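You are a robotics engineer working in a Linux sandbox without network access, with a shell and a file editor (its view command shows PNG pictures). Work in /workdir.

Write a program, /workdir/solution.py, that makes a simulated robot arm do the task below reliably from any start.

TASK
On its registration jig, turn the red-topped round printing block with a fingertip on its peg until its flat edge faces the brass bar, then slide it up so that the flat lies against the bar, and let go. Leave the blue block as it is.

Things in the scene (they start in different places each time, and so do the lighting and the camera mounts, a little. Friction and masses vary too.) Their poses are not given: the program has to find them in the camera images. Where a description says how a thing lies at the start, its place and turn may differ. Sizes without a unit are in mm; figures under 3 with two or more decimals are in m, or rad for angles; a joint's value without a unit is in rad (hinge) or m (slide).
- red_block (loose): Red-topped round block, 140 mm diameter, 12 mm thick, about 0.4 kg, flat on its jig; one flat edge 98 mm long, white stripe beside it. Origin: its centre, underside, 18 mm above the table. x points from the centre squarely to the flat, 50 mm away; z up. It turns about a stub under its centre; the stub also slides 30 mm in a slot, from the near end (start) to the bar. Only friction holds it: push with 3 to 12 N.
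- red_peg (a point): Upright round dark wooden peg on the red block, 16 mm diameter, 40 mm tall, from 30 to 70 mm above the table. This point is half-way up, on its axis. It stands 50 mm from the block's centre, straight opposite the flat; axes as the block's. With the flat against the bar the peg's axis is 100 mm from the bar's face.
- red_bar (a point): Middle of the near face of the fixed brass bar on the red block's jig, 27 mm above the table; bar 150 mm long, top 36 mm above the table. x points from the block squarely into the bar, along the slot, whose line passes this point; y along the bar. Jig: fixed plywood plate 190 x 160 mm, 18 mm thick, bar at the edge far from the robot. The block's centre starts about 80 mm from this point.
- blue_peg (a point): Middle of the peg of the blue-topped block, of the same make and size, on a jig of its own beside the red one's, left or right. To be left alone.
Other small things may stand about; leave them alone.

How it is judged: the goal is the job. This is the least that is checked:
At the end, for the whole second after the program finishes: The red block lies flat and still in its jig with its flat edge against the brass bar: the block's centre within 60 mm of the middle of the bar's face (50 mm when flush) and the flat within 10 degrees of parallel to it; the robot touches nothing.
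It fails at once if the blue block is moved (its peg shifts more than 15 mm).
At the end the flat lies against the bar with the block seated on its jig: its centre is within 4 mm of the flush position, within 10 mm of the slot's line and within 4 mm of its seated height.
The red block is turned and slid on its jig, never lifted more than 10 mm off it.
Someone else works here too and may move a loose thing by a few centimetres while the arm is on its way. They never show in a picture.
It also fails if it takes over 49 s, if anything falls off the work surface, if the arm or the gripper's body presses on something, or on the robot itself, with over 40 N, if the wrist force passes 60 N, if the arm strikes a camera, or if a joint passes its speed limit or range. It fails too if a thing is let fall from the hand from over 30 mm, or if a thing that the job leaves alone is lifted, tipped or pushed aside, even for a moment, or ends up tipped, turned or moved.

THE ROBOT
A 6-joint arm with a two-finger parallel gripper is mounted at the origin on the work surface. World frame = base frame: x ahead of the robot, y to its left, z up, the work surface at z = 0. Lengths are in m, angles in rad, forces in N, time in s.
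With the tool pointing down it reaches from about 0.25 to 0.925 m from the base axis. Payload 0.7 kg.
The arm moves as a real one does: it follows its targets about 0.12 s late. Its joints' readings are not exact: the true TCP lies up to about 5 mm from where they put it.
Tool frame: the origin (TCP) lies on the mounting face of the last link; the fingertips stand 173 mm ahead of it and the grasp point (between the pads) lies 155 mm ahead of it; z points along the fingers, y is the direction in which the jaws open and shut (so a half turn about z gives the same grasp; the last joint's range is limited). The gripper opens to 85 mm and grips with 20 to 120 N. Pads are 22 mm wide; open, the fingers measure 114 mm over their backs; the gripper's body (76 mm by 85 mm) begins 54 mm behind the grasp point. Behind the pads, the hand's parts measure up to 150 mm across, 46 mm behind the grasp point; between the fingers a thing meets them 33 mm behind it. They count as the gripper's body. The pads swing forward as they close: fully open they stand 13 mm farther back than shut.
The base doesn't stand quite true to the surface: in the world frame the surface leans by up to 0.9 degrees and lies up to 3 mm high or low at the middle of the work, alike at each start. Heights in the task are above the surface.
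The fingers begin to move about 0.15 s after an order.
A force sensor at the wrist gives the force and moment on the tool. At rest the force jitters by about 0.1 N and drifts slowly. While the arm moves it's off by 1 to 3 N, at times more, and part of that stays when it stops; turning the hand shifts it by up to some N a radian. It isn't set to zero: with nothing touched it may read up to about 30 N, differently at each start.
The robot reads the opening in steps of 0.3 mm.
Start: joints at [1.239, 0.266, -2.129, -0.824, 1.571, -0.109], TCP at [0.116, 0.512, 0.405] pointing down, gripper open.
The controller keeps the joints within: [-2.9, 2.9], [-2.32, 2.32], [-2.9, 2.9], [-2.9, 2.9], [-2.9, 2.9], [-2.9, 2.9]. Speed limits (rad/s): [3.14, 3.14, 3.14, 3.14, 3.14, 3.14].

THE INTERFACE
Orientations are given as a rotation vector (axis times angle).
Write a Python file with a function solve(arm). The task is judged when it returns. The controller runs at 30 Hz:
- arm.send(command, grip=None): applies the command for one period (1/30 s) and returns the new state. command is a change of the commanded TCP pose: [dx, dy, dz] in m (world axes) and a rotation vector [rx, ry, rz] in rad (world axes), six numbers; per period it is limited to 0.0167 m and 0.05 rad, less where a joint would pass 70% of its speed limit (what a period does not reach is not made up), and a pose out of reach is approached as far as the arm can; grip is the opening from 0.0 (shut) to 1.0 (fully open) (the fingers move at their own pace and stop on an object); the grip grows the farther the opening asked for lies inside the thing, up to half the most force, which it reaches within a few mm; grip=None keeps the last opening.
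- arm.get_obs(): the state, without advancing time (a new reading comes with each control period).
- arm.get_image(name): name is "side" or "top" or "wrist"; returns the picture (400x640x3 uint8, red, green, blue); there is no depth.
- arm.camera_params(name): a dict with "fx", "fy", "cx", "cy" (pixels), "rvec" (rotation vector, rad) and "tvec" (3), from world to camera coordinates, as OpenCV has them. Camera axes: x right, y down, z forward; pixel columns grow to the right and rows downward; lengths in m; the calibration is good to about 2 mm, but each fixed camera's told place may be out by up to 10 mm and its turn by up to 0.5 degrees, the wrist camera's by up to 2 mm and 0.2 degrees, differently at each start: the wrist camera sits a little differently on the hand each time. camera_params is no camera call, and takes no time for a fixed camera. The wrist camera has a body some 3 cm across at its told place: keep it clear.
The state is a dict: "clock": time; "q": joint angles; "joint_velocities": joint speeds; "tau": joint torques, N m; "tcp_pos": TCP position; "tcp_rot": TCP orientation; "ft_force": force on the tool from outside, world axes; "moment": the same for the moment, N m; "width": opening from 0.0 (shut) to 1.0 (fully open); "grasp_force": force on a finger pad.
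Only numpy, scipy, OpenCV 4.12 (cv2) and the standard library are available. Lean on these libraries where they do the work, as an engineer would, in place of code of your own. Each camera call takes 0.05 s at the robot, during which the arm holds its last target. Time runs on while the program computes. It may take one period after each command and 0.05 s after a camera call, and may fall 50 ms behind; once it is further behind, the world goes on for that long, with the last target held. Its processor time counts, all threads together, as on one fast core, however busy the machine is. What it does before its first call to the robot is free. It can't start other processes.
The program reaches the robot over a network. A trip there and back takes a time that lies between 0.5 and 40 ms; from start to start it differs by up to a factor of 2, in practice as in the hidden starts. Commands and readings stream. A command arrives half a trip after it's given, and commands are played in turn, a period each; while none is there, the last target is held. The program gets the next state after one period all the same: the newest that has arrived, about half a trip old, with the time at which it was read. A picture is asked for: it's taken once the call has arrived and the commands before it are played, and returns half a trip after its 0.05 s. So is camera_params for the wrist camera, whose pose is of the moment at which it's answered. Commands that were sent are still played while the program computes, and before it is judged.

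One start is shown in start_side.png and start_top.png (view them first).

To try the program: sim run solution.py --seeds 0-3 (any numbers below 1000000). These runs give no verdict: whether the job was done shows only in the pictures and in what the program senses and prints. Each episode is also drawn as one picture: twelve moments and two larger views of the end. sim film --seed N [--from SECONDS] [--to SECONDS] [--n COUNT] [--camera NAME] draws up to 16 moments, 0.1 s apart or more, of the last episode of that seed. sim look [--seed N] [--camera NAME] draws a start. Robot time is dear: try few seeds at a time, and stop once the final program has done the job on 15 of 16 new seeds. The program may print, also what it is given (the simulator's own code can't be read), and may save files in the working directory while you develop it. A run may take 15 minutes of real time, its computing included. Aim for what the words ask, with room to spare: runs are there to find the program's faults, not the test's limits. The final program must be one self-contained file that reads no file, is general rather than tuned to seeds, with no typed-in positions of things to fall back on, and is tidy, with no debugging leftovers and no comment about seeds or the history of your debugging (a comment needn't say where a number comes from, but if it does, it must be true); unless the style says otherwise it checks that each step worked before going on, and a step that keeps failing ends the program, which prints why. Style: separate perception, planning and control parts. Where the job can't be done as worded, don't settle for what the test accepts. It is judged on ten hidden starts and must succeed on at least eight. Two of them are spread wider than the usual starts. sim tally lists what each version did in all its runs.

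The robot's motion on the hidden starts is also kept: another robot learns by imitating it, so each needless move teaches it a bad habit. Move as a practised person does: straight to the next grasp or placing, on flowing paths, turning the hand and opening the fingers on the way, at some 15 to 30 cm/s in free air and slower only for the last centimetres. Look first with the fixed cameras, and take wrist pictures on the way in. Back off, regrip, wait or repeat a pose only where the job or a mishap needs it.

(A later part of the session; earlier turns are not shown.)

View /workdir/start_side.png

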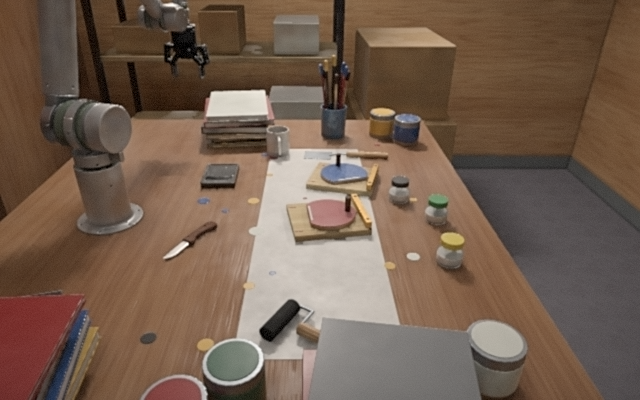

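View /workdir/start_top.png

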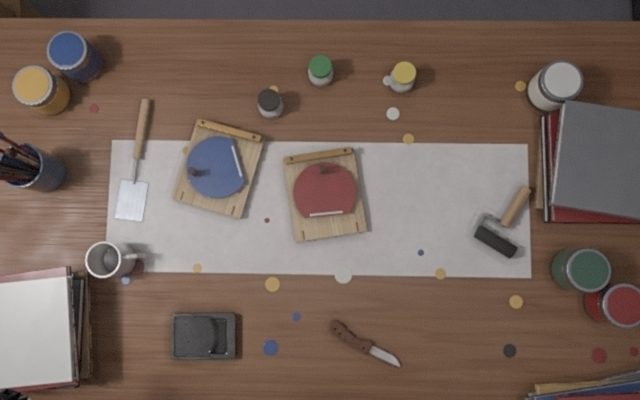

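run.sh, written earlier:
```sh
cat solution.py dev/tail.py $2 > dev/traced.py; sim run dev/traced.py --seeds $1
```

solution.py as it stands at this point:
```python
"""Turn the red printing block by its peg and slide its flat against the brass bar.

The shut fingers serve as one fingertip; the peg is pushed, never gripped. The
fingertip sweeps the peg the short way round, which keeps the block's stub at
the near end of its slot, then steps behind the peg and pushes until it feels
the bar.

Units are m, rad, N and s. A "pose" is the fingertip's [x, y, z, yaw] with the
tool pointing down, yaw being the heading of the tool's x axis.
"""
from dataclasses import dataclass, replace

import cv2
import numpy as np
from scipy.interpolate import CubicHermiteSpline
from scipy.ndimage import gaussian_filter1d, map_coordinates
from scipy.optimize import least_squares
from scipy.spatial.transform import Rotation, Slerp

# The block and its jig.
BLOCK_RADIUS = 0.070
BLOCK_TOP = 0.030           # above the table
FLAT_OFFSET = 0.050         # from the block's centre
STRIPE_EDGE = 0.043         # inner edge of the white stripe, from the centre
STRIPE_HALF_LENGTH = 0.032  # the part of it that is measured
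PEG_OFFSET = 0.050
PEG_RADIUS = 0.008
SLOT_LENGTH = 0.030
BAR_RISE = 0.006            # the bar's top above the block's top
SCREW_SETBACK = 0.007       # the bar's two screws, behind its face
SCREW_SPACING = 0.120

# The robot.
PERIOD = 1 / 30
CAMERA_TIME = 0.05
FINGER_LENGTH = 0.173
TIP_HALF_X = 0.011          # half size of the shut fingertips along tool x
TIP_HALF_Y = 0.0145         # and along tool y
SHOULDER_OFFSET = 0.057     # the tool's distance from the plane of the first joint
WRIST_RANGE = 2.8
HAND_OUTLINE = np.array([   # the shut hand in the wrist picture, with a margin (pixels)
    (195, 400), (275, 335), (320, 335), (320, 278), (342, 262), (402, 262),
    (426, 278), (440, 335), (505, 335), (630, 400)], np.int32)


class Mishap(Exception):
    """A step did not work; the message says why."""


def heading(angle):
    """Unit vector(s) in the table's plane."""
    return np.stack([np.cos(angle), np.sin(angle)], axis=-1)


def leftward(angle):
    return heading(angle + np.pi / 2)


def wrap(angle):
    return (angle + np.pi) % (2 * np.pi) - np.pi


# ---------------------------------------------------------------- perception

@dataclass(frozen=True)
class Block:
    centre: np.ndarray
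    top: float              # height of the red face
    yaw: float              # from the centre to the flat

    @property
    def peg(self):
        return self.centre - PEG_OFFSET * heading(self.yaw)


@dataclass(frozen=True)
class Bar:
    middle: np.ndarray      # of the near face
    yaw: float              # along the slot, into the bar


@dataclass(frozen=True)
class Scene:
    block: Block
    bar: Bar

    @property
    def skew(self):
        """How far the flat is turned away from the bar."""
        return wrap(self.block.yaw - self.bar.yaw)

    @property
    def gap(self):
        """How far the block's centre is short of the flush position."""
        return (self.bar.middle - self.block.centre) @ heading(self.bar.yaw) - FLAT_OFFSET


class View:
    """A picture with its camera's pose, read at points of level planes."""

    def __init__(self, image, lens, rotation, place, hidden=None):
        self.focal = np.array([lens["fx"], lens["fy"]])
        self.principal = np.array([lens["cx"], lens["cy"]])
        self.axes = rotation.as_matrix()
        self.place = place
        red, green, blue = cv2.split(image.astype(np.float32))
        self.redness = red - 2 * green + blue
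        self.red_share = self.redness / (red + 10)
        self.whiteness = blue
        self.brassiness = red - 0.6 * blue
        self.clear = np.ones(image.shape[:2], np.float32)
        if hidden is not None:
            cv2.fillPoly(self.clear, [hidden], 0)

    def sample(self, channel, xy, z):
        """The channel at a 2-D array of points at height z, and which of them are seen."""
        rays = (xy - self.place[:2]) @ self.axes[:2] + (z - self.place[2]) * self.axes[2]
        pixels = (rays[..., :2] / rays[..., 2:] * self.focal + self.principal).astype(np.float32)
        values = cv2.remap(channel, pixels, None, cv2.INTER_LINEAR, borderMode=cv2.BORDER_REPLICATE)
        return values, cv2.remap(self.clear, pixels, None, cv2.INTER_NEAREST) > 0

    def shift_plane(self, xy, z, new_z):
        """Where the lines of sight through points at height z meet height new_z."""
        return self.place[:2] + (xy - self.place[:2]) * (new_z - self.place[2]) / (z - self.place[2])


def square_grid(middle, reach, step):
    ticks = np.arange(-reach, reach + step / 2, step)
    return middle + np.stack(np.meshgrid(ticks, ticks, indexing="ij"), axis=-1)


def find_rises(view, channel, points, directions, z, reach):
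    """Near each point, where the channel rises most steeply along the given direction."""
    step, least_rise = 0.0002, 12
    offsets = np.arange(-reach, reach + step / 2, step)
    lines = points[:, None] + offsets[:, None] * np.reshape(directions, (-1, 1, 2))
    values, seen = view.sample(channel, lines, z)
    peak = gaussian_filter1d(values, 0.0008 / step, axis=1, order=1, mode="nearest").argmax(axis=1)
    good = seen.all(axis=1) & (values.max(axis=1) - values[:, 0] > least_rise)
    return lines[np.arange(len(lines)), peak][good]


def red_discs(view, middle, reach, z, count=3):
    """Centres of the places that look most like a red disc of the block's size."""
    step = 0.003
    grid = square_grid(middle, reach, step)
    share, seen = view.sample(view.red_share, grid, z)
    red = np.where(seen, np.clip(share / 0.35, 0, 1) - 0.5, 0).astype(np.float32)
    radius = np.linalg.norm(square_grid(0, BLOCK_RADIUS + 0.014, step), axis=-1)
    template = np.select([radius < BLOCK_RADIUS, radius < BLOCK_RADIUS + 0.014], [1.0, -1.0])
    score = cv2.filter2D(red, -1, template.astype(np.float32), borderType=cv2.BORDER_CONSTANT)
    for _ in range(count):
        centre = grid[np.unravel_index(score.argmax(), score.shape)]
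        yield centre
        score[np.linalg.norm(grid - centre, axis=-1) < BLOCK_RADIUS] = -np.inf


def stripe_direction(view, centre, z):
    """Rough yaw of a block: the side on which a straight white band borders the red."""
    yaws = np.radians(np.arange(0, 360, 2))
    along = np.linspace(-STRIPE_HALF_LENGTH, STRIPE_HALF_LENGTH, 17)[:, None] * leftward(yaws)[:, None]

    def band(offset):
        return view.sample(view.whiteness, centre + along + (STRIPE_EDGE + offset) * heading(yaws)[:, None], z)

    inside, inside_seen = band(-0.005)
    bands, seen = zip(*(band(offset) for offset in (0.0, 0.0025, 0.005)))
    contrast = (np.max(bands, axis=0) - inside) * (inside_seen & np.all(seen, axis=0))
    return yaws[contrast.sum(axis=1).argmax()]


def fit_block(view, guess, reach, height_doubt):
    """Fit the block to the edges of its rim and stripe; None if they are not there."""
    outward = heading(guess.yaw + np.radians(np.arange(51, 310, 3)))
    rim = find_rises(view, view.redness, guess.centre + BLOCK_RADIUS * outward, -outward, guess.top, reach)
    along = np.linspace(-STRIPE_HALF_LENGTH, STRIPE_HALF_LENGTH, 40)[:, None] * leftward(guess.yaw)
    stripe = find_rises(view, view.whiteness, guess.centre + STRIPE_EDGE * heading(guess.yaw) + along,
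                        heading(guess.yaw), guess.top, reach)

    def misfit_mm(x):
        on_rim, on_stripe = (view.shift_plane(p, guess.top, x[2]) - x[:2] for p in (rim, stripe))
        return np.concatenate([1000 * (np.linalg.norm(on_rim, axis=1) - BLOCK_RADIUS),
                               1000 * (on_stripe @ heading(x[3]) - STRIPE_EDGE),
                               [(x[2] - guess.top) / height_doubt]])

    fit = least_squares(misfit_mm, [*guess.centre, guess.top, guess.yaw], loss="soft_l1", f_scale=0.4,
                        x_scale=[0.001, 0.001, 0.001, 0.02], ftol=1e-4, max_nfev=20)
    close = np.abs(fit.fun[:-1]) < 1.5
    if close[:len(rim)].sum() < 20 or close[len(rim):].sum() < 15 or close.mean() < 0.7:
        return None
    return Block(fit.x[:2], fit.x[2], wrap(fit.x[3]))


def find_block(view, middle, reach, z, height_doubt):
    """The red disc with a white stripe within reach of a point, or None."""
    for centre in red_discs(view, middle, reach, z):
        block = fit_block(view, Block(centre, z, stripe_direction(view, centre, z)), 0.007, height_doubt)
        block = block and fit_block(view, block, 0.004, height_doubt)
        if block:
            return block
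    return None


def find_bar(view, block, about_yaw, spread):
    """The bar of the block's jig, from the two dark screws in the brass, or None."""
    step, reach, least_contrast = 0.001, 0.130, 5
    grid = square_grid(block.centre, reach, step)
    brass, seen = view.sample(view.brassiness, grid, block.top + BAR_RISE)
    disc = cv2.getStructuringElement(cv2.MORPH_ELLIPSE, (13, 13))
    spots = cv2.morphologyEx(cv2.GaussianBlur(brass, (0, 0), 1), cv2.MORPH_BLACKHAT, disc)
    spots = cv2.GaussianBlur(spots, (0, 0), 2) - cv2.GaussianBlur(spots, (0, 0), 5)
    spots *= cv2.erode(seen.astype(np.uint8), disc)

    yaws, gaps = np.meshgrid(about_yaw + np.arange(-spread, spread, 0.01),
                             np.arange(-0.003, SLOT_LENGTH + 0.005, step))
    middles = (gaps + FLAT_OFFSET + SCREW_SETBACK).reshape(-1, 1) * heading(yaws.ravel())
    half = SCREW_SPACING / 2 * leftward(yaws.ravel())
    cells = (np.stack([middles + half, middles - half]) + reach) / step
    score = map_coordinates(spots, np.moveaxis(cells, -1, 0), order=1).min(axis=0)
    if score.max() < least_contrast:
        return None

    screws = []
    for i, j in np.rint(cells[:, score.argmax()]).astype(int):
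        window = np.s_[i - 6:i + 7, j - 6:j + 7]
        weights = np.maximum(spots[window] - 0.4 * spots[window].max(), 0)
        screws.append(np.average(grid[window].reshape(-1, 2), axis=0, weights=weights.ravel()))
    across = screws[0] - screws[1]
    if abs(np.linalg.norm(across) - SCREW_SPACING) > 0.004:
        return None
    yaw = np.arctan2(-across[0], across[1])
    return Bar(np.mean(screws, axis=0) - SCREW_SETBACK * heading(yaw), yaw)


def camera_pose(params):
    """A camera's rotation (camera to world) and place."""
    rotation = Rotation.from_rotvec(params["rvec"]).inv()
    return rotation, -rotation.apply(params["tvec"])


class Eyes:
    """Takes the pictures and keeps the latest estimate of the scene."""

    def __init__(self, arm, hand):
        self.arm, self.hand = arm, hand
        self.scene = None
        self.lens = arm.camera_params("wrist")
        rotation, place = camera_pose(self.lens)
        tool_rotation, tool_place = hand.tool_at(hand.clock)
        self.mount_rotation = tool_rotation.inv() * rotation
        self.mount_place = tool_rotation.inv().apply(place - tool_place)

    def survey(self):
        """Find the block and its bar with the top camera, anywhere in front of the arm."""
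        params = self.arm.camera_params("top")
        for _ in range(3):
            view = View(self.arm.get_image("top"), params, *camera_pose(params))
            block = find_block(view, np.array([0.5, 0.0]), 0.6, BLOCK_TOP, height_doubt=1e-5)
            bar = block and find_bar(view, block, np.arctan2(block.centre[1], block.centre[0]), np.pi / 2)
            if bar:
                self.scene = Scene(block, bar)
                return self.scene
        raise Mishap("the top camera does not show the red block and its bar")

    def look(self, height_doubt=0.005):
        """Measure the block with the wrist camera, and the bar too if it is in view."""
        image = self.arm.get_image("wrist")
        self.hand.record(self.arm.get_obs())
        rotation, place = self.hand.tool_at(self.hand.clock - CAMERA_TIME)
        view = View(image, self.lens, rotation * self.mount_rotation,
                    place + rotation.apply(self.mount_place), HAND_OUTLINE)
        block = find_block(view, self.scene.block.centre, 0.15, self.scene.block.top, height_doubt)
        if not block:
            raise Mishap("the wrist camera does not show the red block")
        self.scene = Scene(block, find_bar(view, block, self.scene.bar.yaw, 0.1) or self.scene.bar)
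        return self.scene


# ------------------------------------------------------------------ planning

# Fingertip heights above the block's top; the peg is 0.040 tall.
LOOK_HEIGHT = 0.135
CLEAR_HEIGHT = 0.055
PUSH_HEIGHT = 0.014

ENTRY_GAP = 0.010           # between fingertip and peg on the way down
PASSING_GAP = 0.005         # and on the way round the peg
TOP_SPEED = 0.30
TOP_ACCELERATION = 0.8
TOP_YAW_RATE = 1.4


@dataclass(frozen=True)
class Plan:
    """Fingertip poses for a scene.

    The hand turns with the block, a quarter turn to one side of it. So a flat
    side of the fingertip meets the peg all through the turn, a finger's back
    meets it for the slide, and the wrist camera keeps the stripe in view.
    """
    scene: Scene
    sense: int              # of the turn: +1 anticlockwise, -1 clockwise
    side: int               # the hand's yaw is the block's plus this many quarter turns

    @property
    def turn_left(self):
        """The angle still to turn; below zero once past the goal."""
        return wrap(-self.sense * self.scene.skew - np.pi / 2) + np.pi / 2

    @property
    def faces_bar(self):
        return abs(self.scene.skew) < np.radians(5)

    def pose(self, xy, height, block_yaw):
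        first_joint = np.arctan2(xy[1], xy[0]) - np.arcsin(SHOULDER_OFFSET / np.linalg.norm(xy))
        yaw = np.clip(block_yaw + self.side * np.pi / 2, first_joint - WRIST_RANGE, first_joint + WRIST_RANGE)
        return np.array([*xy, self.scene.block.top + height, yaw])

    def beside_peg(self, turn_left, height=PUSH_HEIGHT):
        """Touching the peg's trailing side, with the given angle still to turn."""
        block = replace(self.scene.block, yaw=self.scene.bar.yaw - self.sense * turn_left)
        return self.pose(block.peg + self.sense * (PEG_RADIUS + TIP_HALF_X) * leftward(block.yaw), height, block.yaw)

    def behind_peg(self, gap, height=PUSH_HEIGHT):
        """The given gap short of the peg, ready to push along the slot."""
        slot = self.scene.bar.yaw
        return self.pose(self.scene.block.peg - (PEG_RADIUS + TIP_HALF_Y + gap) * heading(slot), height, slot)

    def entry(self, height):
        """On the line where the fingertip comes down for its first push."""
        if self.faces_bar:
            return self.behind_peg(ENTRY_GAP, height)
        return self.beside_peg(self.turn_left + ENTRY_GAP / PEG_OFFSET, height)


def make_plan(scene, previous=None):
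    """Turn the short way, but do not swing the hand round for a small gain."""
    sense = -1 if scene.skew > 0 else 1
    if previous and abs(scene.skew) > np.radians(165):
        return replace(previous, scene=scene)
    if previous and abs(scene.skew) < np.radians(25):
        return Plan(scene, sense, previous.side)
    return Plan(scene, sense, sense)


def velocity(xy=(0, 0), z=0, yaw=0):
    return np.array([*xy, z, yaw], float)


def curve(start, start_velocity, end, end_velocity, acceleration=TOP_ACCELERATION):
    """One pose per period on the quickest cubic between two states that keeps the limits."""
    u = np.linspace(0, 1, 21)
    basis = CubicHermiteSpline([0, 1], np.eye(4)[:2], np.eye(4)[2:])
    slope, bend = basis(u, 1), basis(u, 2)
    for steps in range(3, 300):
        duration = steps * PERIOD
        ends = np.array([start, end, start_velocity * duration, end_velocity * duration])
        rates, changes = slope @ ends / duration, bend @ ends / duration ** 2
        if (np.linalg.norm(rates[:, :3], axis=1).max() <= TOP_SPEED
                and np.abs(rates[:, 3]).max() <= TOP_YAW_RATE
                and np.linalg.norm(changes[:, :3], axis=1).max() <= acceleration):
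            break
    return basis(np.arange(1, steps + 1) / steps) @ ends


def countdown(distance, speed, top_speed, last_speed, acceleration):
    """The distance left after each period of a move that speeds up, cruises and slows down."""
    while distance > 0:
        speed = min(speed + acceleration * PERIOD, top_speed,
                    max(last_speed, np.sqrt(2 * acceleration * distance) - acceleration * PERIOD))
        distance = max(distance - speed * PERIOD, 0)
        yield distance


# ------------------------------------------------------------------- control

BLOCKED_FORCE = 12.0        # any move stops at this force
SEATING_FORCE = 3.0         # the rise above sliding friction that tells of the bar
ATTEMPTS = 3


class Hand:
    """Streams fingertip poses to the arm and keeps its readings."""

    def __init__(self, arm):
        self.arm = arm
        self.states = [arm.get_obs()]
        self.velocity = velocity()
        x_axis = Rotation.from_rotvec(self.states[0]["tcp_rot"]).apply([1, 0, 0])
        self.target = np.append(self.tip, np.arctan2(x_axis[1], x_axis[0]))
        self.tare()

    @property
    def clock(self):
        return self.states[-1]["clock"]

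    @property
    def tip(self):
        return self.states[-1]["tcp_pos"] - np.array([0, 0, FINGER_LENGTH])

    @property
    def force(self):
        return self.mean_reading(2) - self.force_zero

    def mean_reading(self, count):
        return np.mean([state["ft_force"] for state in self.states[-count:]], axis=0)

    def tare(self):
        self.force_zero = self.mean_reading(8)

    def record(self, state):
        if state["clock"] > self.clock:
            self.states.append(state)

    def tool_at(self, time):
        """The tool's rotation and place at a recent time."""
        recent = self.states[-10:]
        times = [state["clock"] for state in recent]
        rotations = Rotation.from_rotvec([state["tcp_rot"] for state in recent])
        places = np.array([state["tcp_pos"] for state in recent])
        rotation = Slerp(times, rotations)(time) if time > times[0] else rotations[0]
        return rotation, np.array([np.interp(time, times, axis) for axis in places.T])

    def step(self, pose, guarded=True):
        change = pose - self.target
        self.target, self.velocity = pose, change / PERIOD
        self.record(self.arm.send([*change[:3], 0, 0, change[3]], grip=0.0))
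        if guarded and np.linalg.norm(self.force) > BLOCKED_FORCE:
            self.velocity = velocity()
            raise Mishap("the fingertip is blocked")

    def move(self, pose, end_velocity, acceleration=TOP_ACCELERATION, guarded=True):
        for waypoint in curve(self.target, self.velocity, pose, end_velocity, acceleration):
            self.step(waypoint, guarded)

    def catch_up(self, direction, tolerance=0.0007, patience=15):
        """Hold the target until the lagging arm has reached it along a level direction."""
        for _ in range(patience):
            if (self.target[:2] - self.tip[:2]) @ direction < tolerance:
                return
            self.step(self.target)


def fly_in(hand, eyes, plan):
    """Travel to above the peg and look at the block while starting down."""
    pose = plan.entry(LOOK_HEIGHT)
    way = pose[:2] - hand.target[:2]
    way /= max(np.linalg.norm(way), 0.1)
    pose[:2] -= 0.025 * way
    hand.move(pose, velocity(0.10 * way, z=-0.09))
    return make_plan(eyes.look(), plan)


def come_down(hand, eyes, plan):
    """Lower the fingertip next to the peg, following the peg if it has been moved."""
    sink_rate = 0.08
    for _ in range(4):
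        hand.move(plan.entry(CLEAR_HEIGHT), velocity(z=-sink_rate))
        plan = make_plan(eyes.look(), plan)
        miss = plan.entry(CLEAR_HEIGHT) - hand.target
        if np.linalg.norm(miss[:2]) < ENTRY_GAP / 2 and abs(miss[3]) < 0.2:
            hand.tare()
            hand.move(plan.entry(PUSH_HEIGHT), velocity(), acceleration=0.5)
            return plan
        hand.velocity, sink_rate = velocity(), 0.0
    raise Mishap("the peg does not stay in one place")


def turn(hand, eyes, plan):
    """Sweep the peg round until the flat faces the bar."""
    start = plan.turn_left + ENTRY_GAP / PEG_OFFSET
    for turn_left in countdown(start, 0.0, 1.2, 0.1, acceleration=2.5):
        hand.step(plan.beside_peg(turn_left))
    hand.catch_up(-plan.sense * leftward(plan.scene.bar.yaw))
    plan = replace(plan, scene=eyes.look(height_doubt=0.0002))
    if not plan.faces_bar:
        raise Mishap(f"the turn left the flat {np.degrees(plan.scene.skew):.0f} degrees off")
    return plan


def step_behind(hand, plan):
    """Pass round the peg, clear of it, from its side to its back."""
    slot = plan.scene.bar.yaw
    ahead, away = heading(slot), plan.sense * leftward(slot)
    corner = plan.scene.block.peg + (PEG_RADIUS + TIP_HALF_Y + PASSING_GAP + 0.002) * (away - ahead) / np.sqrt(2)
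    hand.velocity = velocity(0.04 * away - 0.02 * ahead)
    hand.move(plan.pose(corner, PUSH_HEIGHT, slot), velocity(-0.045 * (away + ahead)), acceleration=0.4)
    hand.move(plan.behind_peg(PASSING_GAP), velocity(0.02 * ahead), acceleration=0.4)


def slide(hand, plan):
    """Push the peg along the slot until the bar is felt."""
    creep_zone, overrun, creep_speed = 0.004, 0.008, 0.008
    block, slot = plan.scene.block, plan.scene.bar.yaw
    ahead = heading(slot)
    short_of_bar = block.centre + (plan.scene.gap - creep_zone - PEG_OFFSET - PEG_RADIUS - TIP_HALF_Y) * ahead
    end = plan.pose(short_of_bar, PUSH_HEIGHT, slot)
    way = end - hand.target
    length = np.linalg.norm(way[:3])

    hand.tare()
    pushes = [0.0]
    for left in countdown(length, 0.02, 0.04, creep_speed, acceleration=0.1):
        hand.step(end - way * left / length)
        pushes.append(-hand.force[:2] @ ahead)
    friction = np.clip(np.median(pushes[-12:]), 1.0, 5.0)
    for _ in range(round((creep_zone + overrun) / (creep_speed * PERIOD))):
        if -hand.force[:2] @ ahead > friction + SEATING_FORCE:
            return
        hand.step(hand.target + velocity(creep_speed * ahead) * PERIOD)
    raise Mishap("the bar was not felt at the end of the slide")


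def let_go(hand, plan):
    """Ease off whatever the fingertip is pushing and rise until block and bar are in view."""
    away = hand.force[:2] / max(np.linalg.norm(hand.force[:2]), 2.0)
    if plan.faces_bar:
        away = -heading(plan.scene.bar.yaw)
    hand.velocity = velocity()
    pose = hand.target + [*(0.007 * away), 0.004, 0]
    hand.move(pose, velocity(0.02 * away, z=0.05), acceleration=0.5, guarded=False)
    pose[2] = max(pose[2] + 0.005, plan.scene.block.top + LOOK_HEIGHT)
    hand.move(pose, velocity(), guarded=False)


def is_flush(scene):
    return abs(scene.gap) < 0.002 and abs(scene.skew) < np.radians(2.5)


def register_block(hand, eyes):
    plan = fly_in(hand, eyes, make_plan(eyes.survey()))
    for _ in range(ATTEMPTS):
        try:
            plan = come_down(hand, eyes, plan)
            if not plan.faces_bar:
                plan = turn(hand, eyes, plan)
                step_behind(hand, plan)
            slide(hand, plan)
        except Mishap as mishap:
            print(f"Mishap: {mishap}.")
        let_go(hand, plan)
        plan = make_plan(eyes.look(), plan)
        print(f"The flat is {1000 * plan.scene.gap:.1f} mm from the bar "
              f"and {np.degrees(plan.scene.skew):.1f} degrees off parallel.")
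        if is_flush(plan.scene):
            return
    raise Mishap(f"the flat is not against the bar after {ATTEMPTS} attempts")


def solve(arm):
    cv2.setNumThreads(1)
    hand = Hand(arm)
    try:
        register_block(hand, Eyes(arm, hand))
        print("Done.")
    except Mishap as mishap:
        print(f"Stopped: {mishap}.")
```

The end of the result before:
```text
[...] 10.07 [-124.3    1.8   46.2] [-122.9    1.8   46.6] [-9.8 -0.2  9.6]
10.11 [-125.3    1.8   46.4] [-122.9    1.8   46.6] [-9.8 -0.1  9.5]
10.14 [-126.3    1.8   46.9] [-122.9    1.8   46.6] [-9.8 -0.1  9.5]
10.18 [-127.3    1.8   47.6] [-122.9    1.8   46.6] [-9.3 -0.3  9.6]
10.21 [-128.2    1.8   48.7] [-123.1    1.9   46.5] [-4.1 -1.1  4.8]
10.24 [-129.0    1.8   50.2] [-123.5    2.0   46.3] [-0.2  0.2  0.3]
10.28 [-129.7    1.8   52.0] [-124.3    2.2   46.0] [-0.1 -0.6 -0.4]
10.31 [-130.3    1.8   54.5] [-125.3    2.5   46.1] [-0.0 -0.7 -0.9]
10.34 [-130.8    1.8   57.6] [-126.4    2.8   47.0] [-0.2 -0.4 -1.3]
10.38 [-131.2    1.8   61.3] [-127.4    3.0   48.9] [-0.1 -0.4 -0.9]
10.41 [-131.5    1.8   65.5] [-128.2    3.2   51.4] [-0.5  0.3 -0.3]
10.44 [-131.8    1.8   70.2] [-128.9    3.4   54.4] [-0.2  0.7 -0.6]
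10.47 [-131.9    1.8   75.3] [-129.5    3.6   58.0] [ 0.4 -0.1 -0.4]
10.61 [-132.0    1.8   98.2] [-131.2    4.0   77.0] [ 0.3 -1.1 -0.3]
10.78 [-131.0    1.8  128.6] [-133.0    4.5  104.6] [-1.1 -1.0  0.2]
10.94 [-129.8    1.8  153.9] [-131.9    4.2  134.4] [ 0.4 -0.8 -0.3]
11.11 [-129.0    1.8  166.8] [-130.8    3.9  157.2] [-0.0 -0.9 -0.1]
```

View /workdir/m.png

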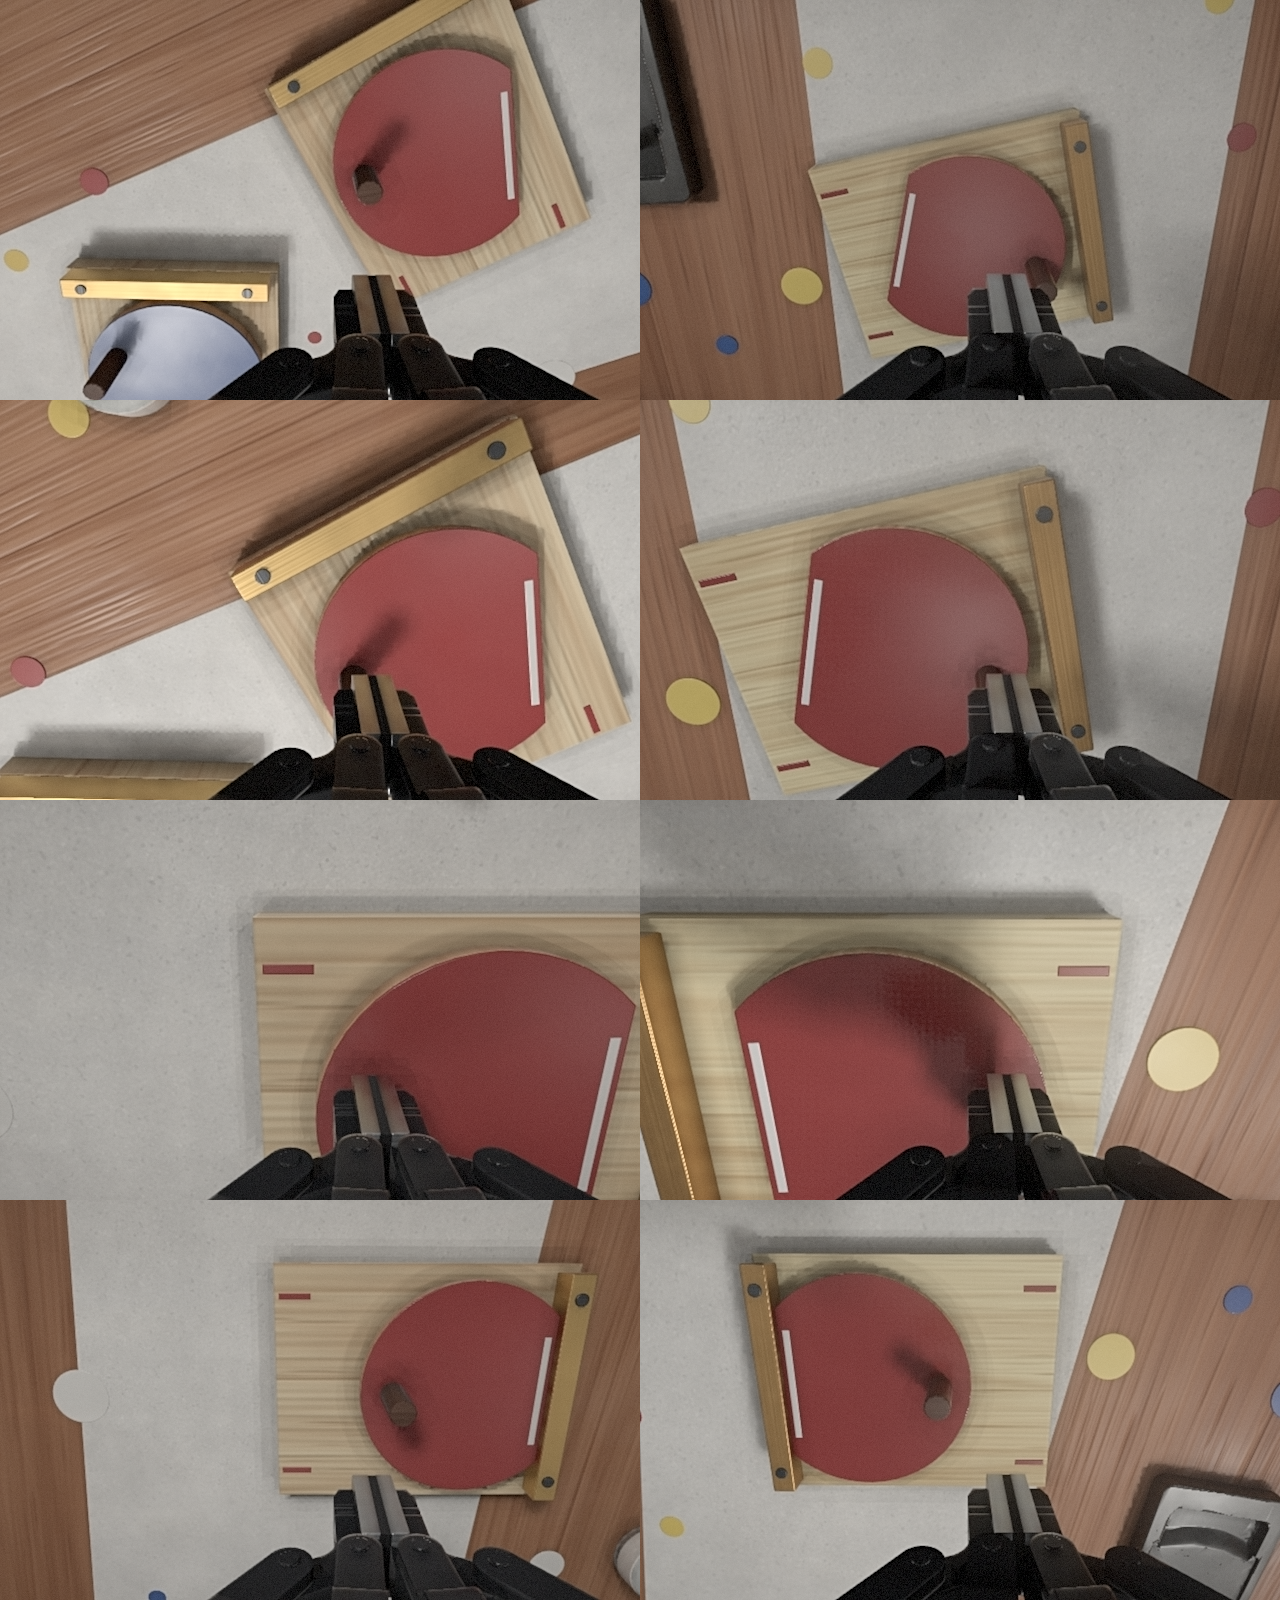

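```bash
cd /workdir; python3 - <<'E'
s=open('solution.py').read()
def rep(a,b):
    global s
    assert s.count(a)==1,a
    s=s.replace(a,b)
def between(a,b,new):
    global s
    i=s.index(a);j=s.index(b,i);s=s[:i]+new+s[j:]
rep('''        self.scene = None
''','''        self.scene = None
        self.bar_seen_close = False
''')
rep('''        self.scene = Scene(block, find_bar(view, block, self.scene.bar.yaw, 0.1) or self.scene.bar)
''','''        bar = find_bar(view, block, self.scene.bar.yaw, 0.1)
        if bar:
            self.bar_seen_close = True
        elif not self.bar_seen_close:
            # The top camera misplaces the bar by as much as it does the block.
            bar = replace(self.scene.bar, middle=self.scene.bar.middle + block.centre - self.scene.block.centre)
        self.scene = Scene(block, bar or self.scene.bar)
''')
rep("CLEAR_HEIGHT = 0.055\nPUSH_HEIGHT = 0.014","CLEAR_HEIGHT = 0.058\nPUSH_HEIGHT = 0.016")
rep("np.radians(5)","np.radians(8)")
rep('''BLOCKED_FORCE = 12.0        # any move stops at this force
SEATING_FORCE = 3.0 ''','''BLOCKED_FORCE = 12.0        # a guarded move stops at this force
DRIFT_PER_RADIAN = 4.0      # allowance for the force reading's shift as the hand turns
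SEATING_FORCE = 2.5 ''')
rep('''        self.velocity = velocity()
        x_axis''','''        self.velocity = velocity()
        self.course = np.zeros(3)   # direction of the latest movement
        x_axis''')
between('''        return self.mean_reading(2)''','''    def record''','''        return self.states[-1]["ft_force"] - self.force_zero

    def tare(self):
        self.force_zero = np.mean([state["ft_force"] for state in self.states[-8:]], axis=0)
        self.tared_yaw = self.target[3]

''')
between('''        self.record(self.arm.send(''','''    def move(''','''        if change[:3].any():
            self.course = change[:3] / np.linalg.norm(change[:3])
        self.record(self.arm.send([*change[:3], 0, 0, change[3]], grip=0.0))
        limit = BLOCKED_FORCE + DRIFT_PER_RADIAN * abs(pose[3] - self.tared_yaw)
        if guarded and np.linalg.norm(self.force) > limit:
            raise Mishap("the fingertip is blocked")

''')
rep("tolerance=0.0007","tolerance=0.0012")
between('def fly_in','def step_behind','''def fly_in(hand, eyes, plan):
    """Travel to above the peg and look at the block while starting down."""
    pose = plan.entry(LOOK_HEIGHT)
    way = pose[:2] - hand.target[:2]
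    way /= max(np.linalg.norm(way), 0.1)
    pose[:2] -= 0.012 * way
    hand.move(pose, velocity(0.07 * way, z=-0.10))
    try:
        return make_plan(eyes.look(), plan)
    except Mishap as mishap:
        print(f"Going closer: {mishap}.")
        return plan


def line_up(hand, eyes, plan):
    """Sink to just above the peg's top and confirm its place, following it if it was moved."""
    sink_rate = 0.09
    for _ in range(4):
        hand.move(plan.entry(CLEAR_HEIGHT), velocity(z=-sink_rate))
        plan = make_plan(eyes.look(), plan)
        miss = plan.entry(CLEAR_HEIGHT) - hand.target
        if np.linalg.norm(miss[:2]) < ENTRY_GAP / 2 and abs(miss[3]) < 0.2:
            hand.tare()
            return plan
        hand.velocity, sink_rate = velocity(), 0.0
    raise Mishap("the peg does not stay in one place")


def turn(hand, eyes, plan):
    """Curve down beside the peg and sweep it round until the flat faces the bar."""
    touch_rate, top_rate, last_rate = 0.5, 1.3, 0.15
    start = plan.turn_left + 0.5 * ENTRY_GAP / PEG_OFFSET
    pose = plan.beside_peg(start)
    hand.move(pose, (plan.beside_peg(start - touch_rate * PERIOD) - pose) / PERIOD, acceleration=0.5)
    for turn_left in countdown(start, touch_rate, top_rate, last_rate, acceleration=2.5):
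        hand.step(plan.beside_peg(turn_left))
    hand.catch_up()
    plan = replace(plan, scene=eyes.look(height_doubt=0.0002))
    if not plan.faces_bar:
        raise Mishap(f"the turn left the flat {np.degrees(plan.scene.skew):.0f} degrees off")
    return plan


''')
rep('''def catch_up(self, direction, tol''','''def catch_up(self, tol''')
rep('''has reached it along a level direction."""''','''has come as far as it."""''')
rep("(self.target[:2] - self.tip[:2]) @ direction","(self.target[:3] - self.tip) @ self.course")
between('def let_go','def is_flush','''def let_go(hand, plan):
    """Ease off whatever the fingertip is pushing and rise until block and bar are in view."""
    back = np.append(-hand.course, 0)
    hand.velocity = 0.04 * back
    pose = hand.target + 0.007 * back + [0, 0, 0.004, 0]
    hand.move(pose, 0.015 * back + velocity(z=0.05), guarded=False)
    pose[2] = max(pose[2] + 0.005, plan.scene.block.top + LOOK_HEIGHT)
    hand.move(pose, velocity(), guarded=False)


''')
rep('''            plan = come_down(hand, eyes, plan)
            if not plan.faces_bar:
''','''            plan = line_up(hand, eyes, plan)
            if plan.faces_bar:
                hand.move(plan.entry(PUSH_HEIGHT), velocity(), acceleration=0.5)
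            else:
''')
open('solution.py','w').write(s)
E
sed -i 's/come_down/line_up/' dev/tail.py; sh dev/run.sh 2-6
```

```text
seed 2: ran (11.27 s)
  peaks (forces smoothed over 0.04 s; joint_speed as a share of its limit): {'wrist_N': 6.08, 'joint_speed': 0.38}
  printed:
     0.00 survey c=[ 469.  -142.5] top=30.0 yaw=17.0 bar=-13.15 skew=30.19 gap=29.4 lat=-0.3
     3.68 look c=[ 462.9 -144. ] top=30.8 yaw=17.4 bar=-13.12 skew=30.50 gap=28.5 lat=-0.9
     4.24 look c=[ 463.4 -143. ] top=29.8 yaw=17.1 bar=-12.63 skew=29.74 gap=28.8 lat=0.5
     6.00 look c=[ 465.6 -141.1] top=29.9 yaw=-9.3 bar=-12.63(old) skew=3.38 gap=27.1 lat=2.8
     9.97 look c=[ 491.2 -148.5] top=31.3 yaw=-12.6 bar=-12.45 skew=-0.11 gap=1.0 lat=0.3
    The flat is 1.0 mm from the bar and -0.1 degrees off parallel.
    Done.
    fly_in@0.1:3.3N line_up@3.7:3.1N turn@4.3:2.5N step_behind@6.0:1.5N slide@6.9:4.4N let_go@8.9:6.8N q6max 1.36
    log 11983
seed 3: ran (12.4 s)
  peaks (forces smoothed over 0.04 s; joint_speed as a share of its limit): {'wrist_N': 9.38, 'joint_speed': 0.41}
  printed:
     0.00 survey c=[499.4 194. ] top=30.0 yaw=-171.1 bar=-18.01 skew=-153.11 gap=28.5 lat=0.3
     3.32 look c=[498.  199.9] top=31.0 yaw=-171.2 bar=-17.84 skew=-153.39 gap=29.5 lat=0.0
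     3.88 look c=[497.9 200.3] top=30.2 yaw=-171.3 bar=-17.90 skew=-153.41 gap=29.3 lat=0.0
     7.21 look c=[499.1 202. ] top=30.7 yaw=-17.6 bar=-17.90(old) skew=0.34 gap=28.7 lat=2.0
    11.10 look c=[528.1 192.1] top=32.3 yaw=-17.6 bar=-17.59 skew=-0.04 gap=0.9 lat=0.7
    The flat is 0.9 mm from the bar and -0.0 degrees off parallel.
    Done.
    fly_in@0.1:3.3N line_up@3.4:2.3N turn@3.9:3.5N step_behind@7.2:1.9N slide@8.2:6.2N let_go@10.0:9.3N q6max 1.84
    log 11880
seed 4: ran (12.25 s)
  peaks (forces smoothed over 0.04 s; joint_speed as a share of its limit): {'wrist_N': 8.89, 'joint_speed': 0.42}
  printed:
     0.00 survey c=[494.6 265.9] top=30.0 yaw=-158.5 bar=5.75 skew=-164.28 gap=27.4 lat=0.2
     3.09 look c=[499.1 265.4] top=29.0 yaw=-158.0 bar=6.57 skew=-164.58 gap=29.0 lat=-0.2
     3.65 look c=[499.1 265.7] top=29.5 yaw=-158.1 bar=6.57(old) skew=-164.69 gap=28.9 lat=0.1
     7.02 look c=[498.2 268. ] top=29.5 yaw=7.7 bar=6.57(old) skew=1.13 gap=29.6 lat=2.4
    10.95 look c=[529.7 270.6] top=30.0 yaw=6.8 bar=6.85 skew=-0.08 gap=1.1 lat=0.3
    The flat is 1.1 mm from the bar and -0.1 degrees off parallel.
    Done.
    fly_in@0.1:4.9N line_up@3.1:4.6N turn@3.7:4.5N step_behind@7.0:4.2N slide@8.0:4.7N let_go@9.8:9.3N q6max 1.75
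    log 11067
seed 5: ran (12.5 s)
  peaks (forces smoothed over 0.04 s; joint_speed as a share of its limit): {'wrist_N': 10.28, 'joint_speed': 0.43}
  printed:
     0.00 survey c=[ 577.9 -198.4] top=30.0 yaw=-121.4 bar=-10.27 skew=-111.08 gap=27.8 lat=0.8
     4.12 look c=[ 581.5 -202.1] top=31.2 yaw=-120.9 bar=-10.27(old) skew=-110.65 gap=27.8 lat=0.8
     4.68 look c=[ 582.3 -201.4] top=30.8 yaw=-120.8 bar=-9.75 skew=-111.08 gap=28.6 lat=0.1
     7.41 look c=[ 580.4 -196.8] top=30.7 yaw=-8.1 bar=-9.75(old) skew=1.66 gap=31.3 lat=4.3
    11.20 look c=[ 611.3 -202.8] top=30.4 yaw=-9.4 bar=-9.09 skew=-0.27 gap=1.1 lat=0.7
    The flat is 1.1 mm from the bar and -0.3 degrees off parallel.
    Done.
    fly_in@0.1:3.9N line_up@4.2:3.6N turn@4.7:3.6N step_behind@7.4:2.6N slide@8.4:5.8N let_go@10.1:10.6N q6max 1.86
    log 11684
seed 6: ran (14.7 s)
  peaks (forces smoothed over 0.04 s; joint_speed as a share of its limit): {'wrist_N': 5.14, 'joint_speed': 0.44}
  printed:
     0.00 survey c=[473.9 212.2] top=30.0 yaw=131.3 bar=-5.54 skew=136.83 gap=30.2 lat=-0.9
     2.53 look c=[479.4 215. ] top=32.2 yaw=131.5 bar=-5.42 skew=136.88 gap=30.4 lat=0.1
     3.10 look c=[478.8 216.2] top=32.0 yaw=131.3 bar=-5.45 skew=136.79 gap=30.4 lat=0.2
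     6.33 look c=[475.9 217.4] top=31.9 yaw=-1.9 bar=-5.45(old) skew=3.60 gap=33.4 lat=1.1
     9.80 look c=[504.2 213.8] top=32.0 yaw=-3.9 bar=-5.20 skew=1.31 gap=2.2 lat=0.1
    The flat is 2.2 mm from the bar and 1.3 degrees off parallel.
    10.57 look c=[504. 214.] top=30.6 yaw=-3.8 bar=-5.21 skew=1.40 gap=2.3 lat=0.1
    13.40 look c=[504.5 213.5] top=32.0 yaw=-4.3 bar=-5.21 skew=0.94 gap=1.9 lat=-0.1
    The flat is 1.9 mm from the bar and 0.9 degrees off parallel.
    Done.
    fly_in@0.1:2.8N line_up@2.6:2.1N turn@3.1:4.9N step_behind@6.4:4.4N slide@7.3:4.5N let_go@8.7:5.7N line_up@9.8:1.6N slide@11.2:4.6N let_go@12.3:5.1N q6max 2.05
    log 11474
seed 2 drawn, picture: /workdir/pics/film_11_2.png
seed 3 drawn, picture: /workdir/pics/film_11_3.png
seed 4 drawn, picture: /workdir/pics/film_11_4.png
seed 5 drawn, picture: /workdir/pics/film_11_5.png
seed 6 drawn, picture: /workdir/pics/film_11_6.png
5 run
```

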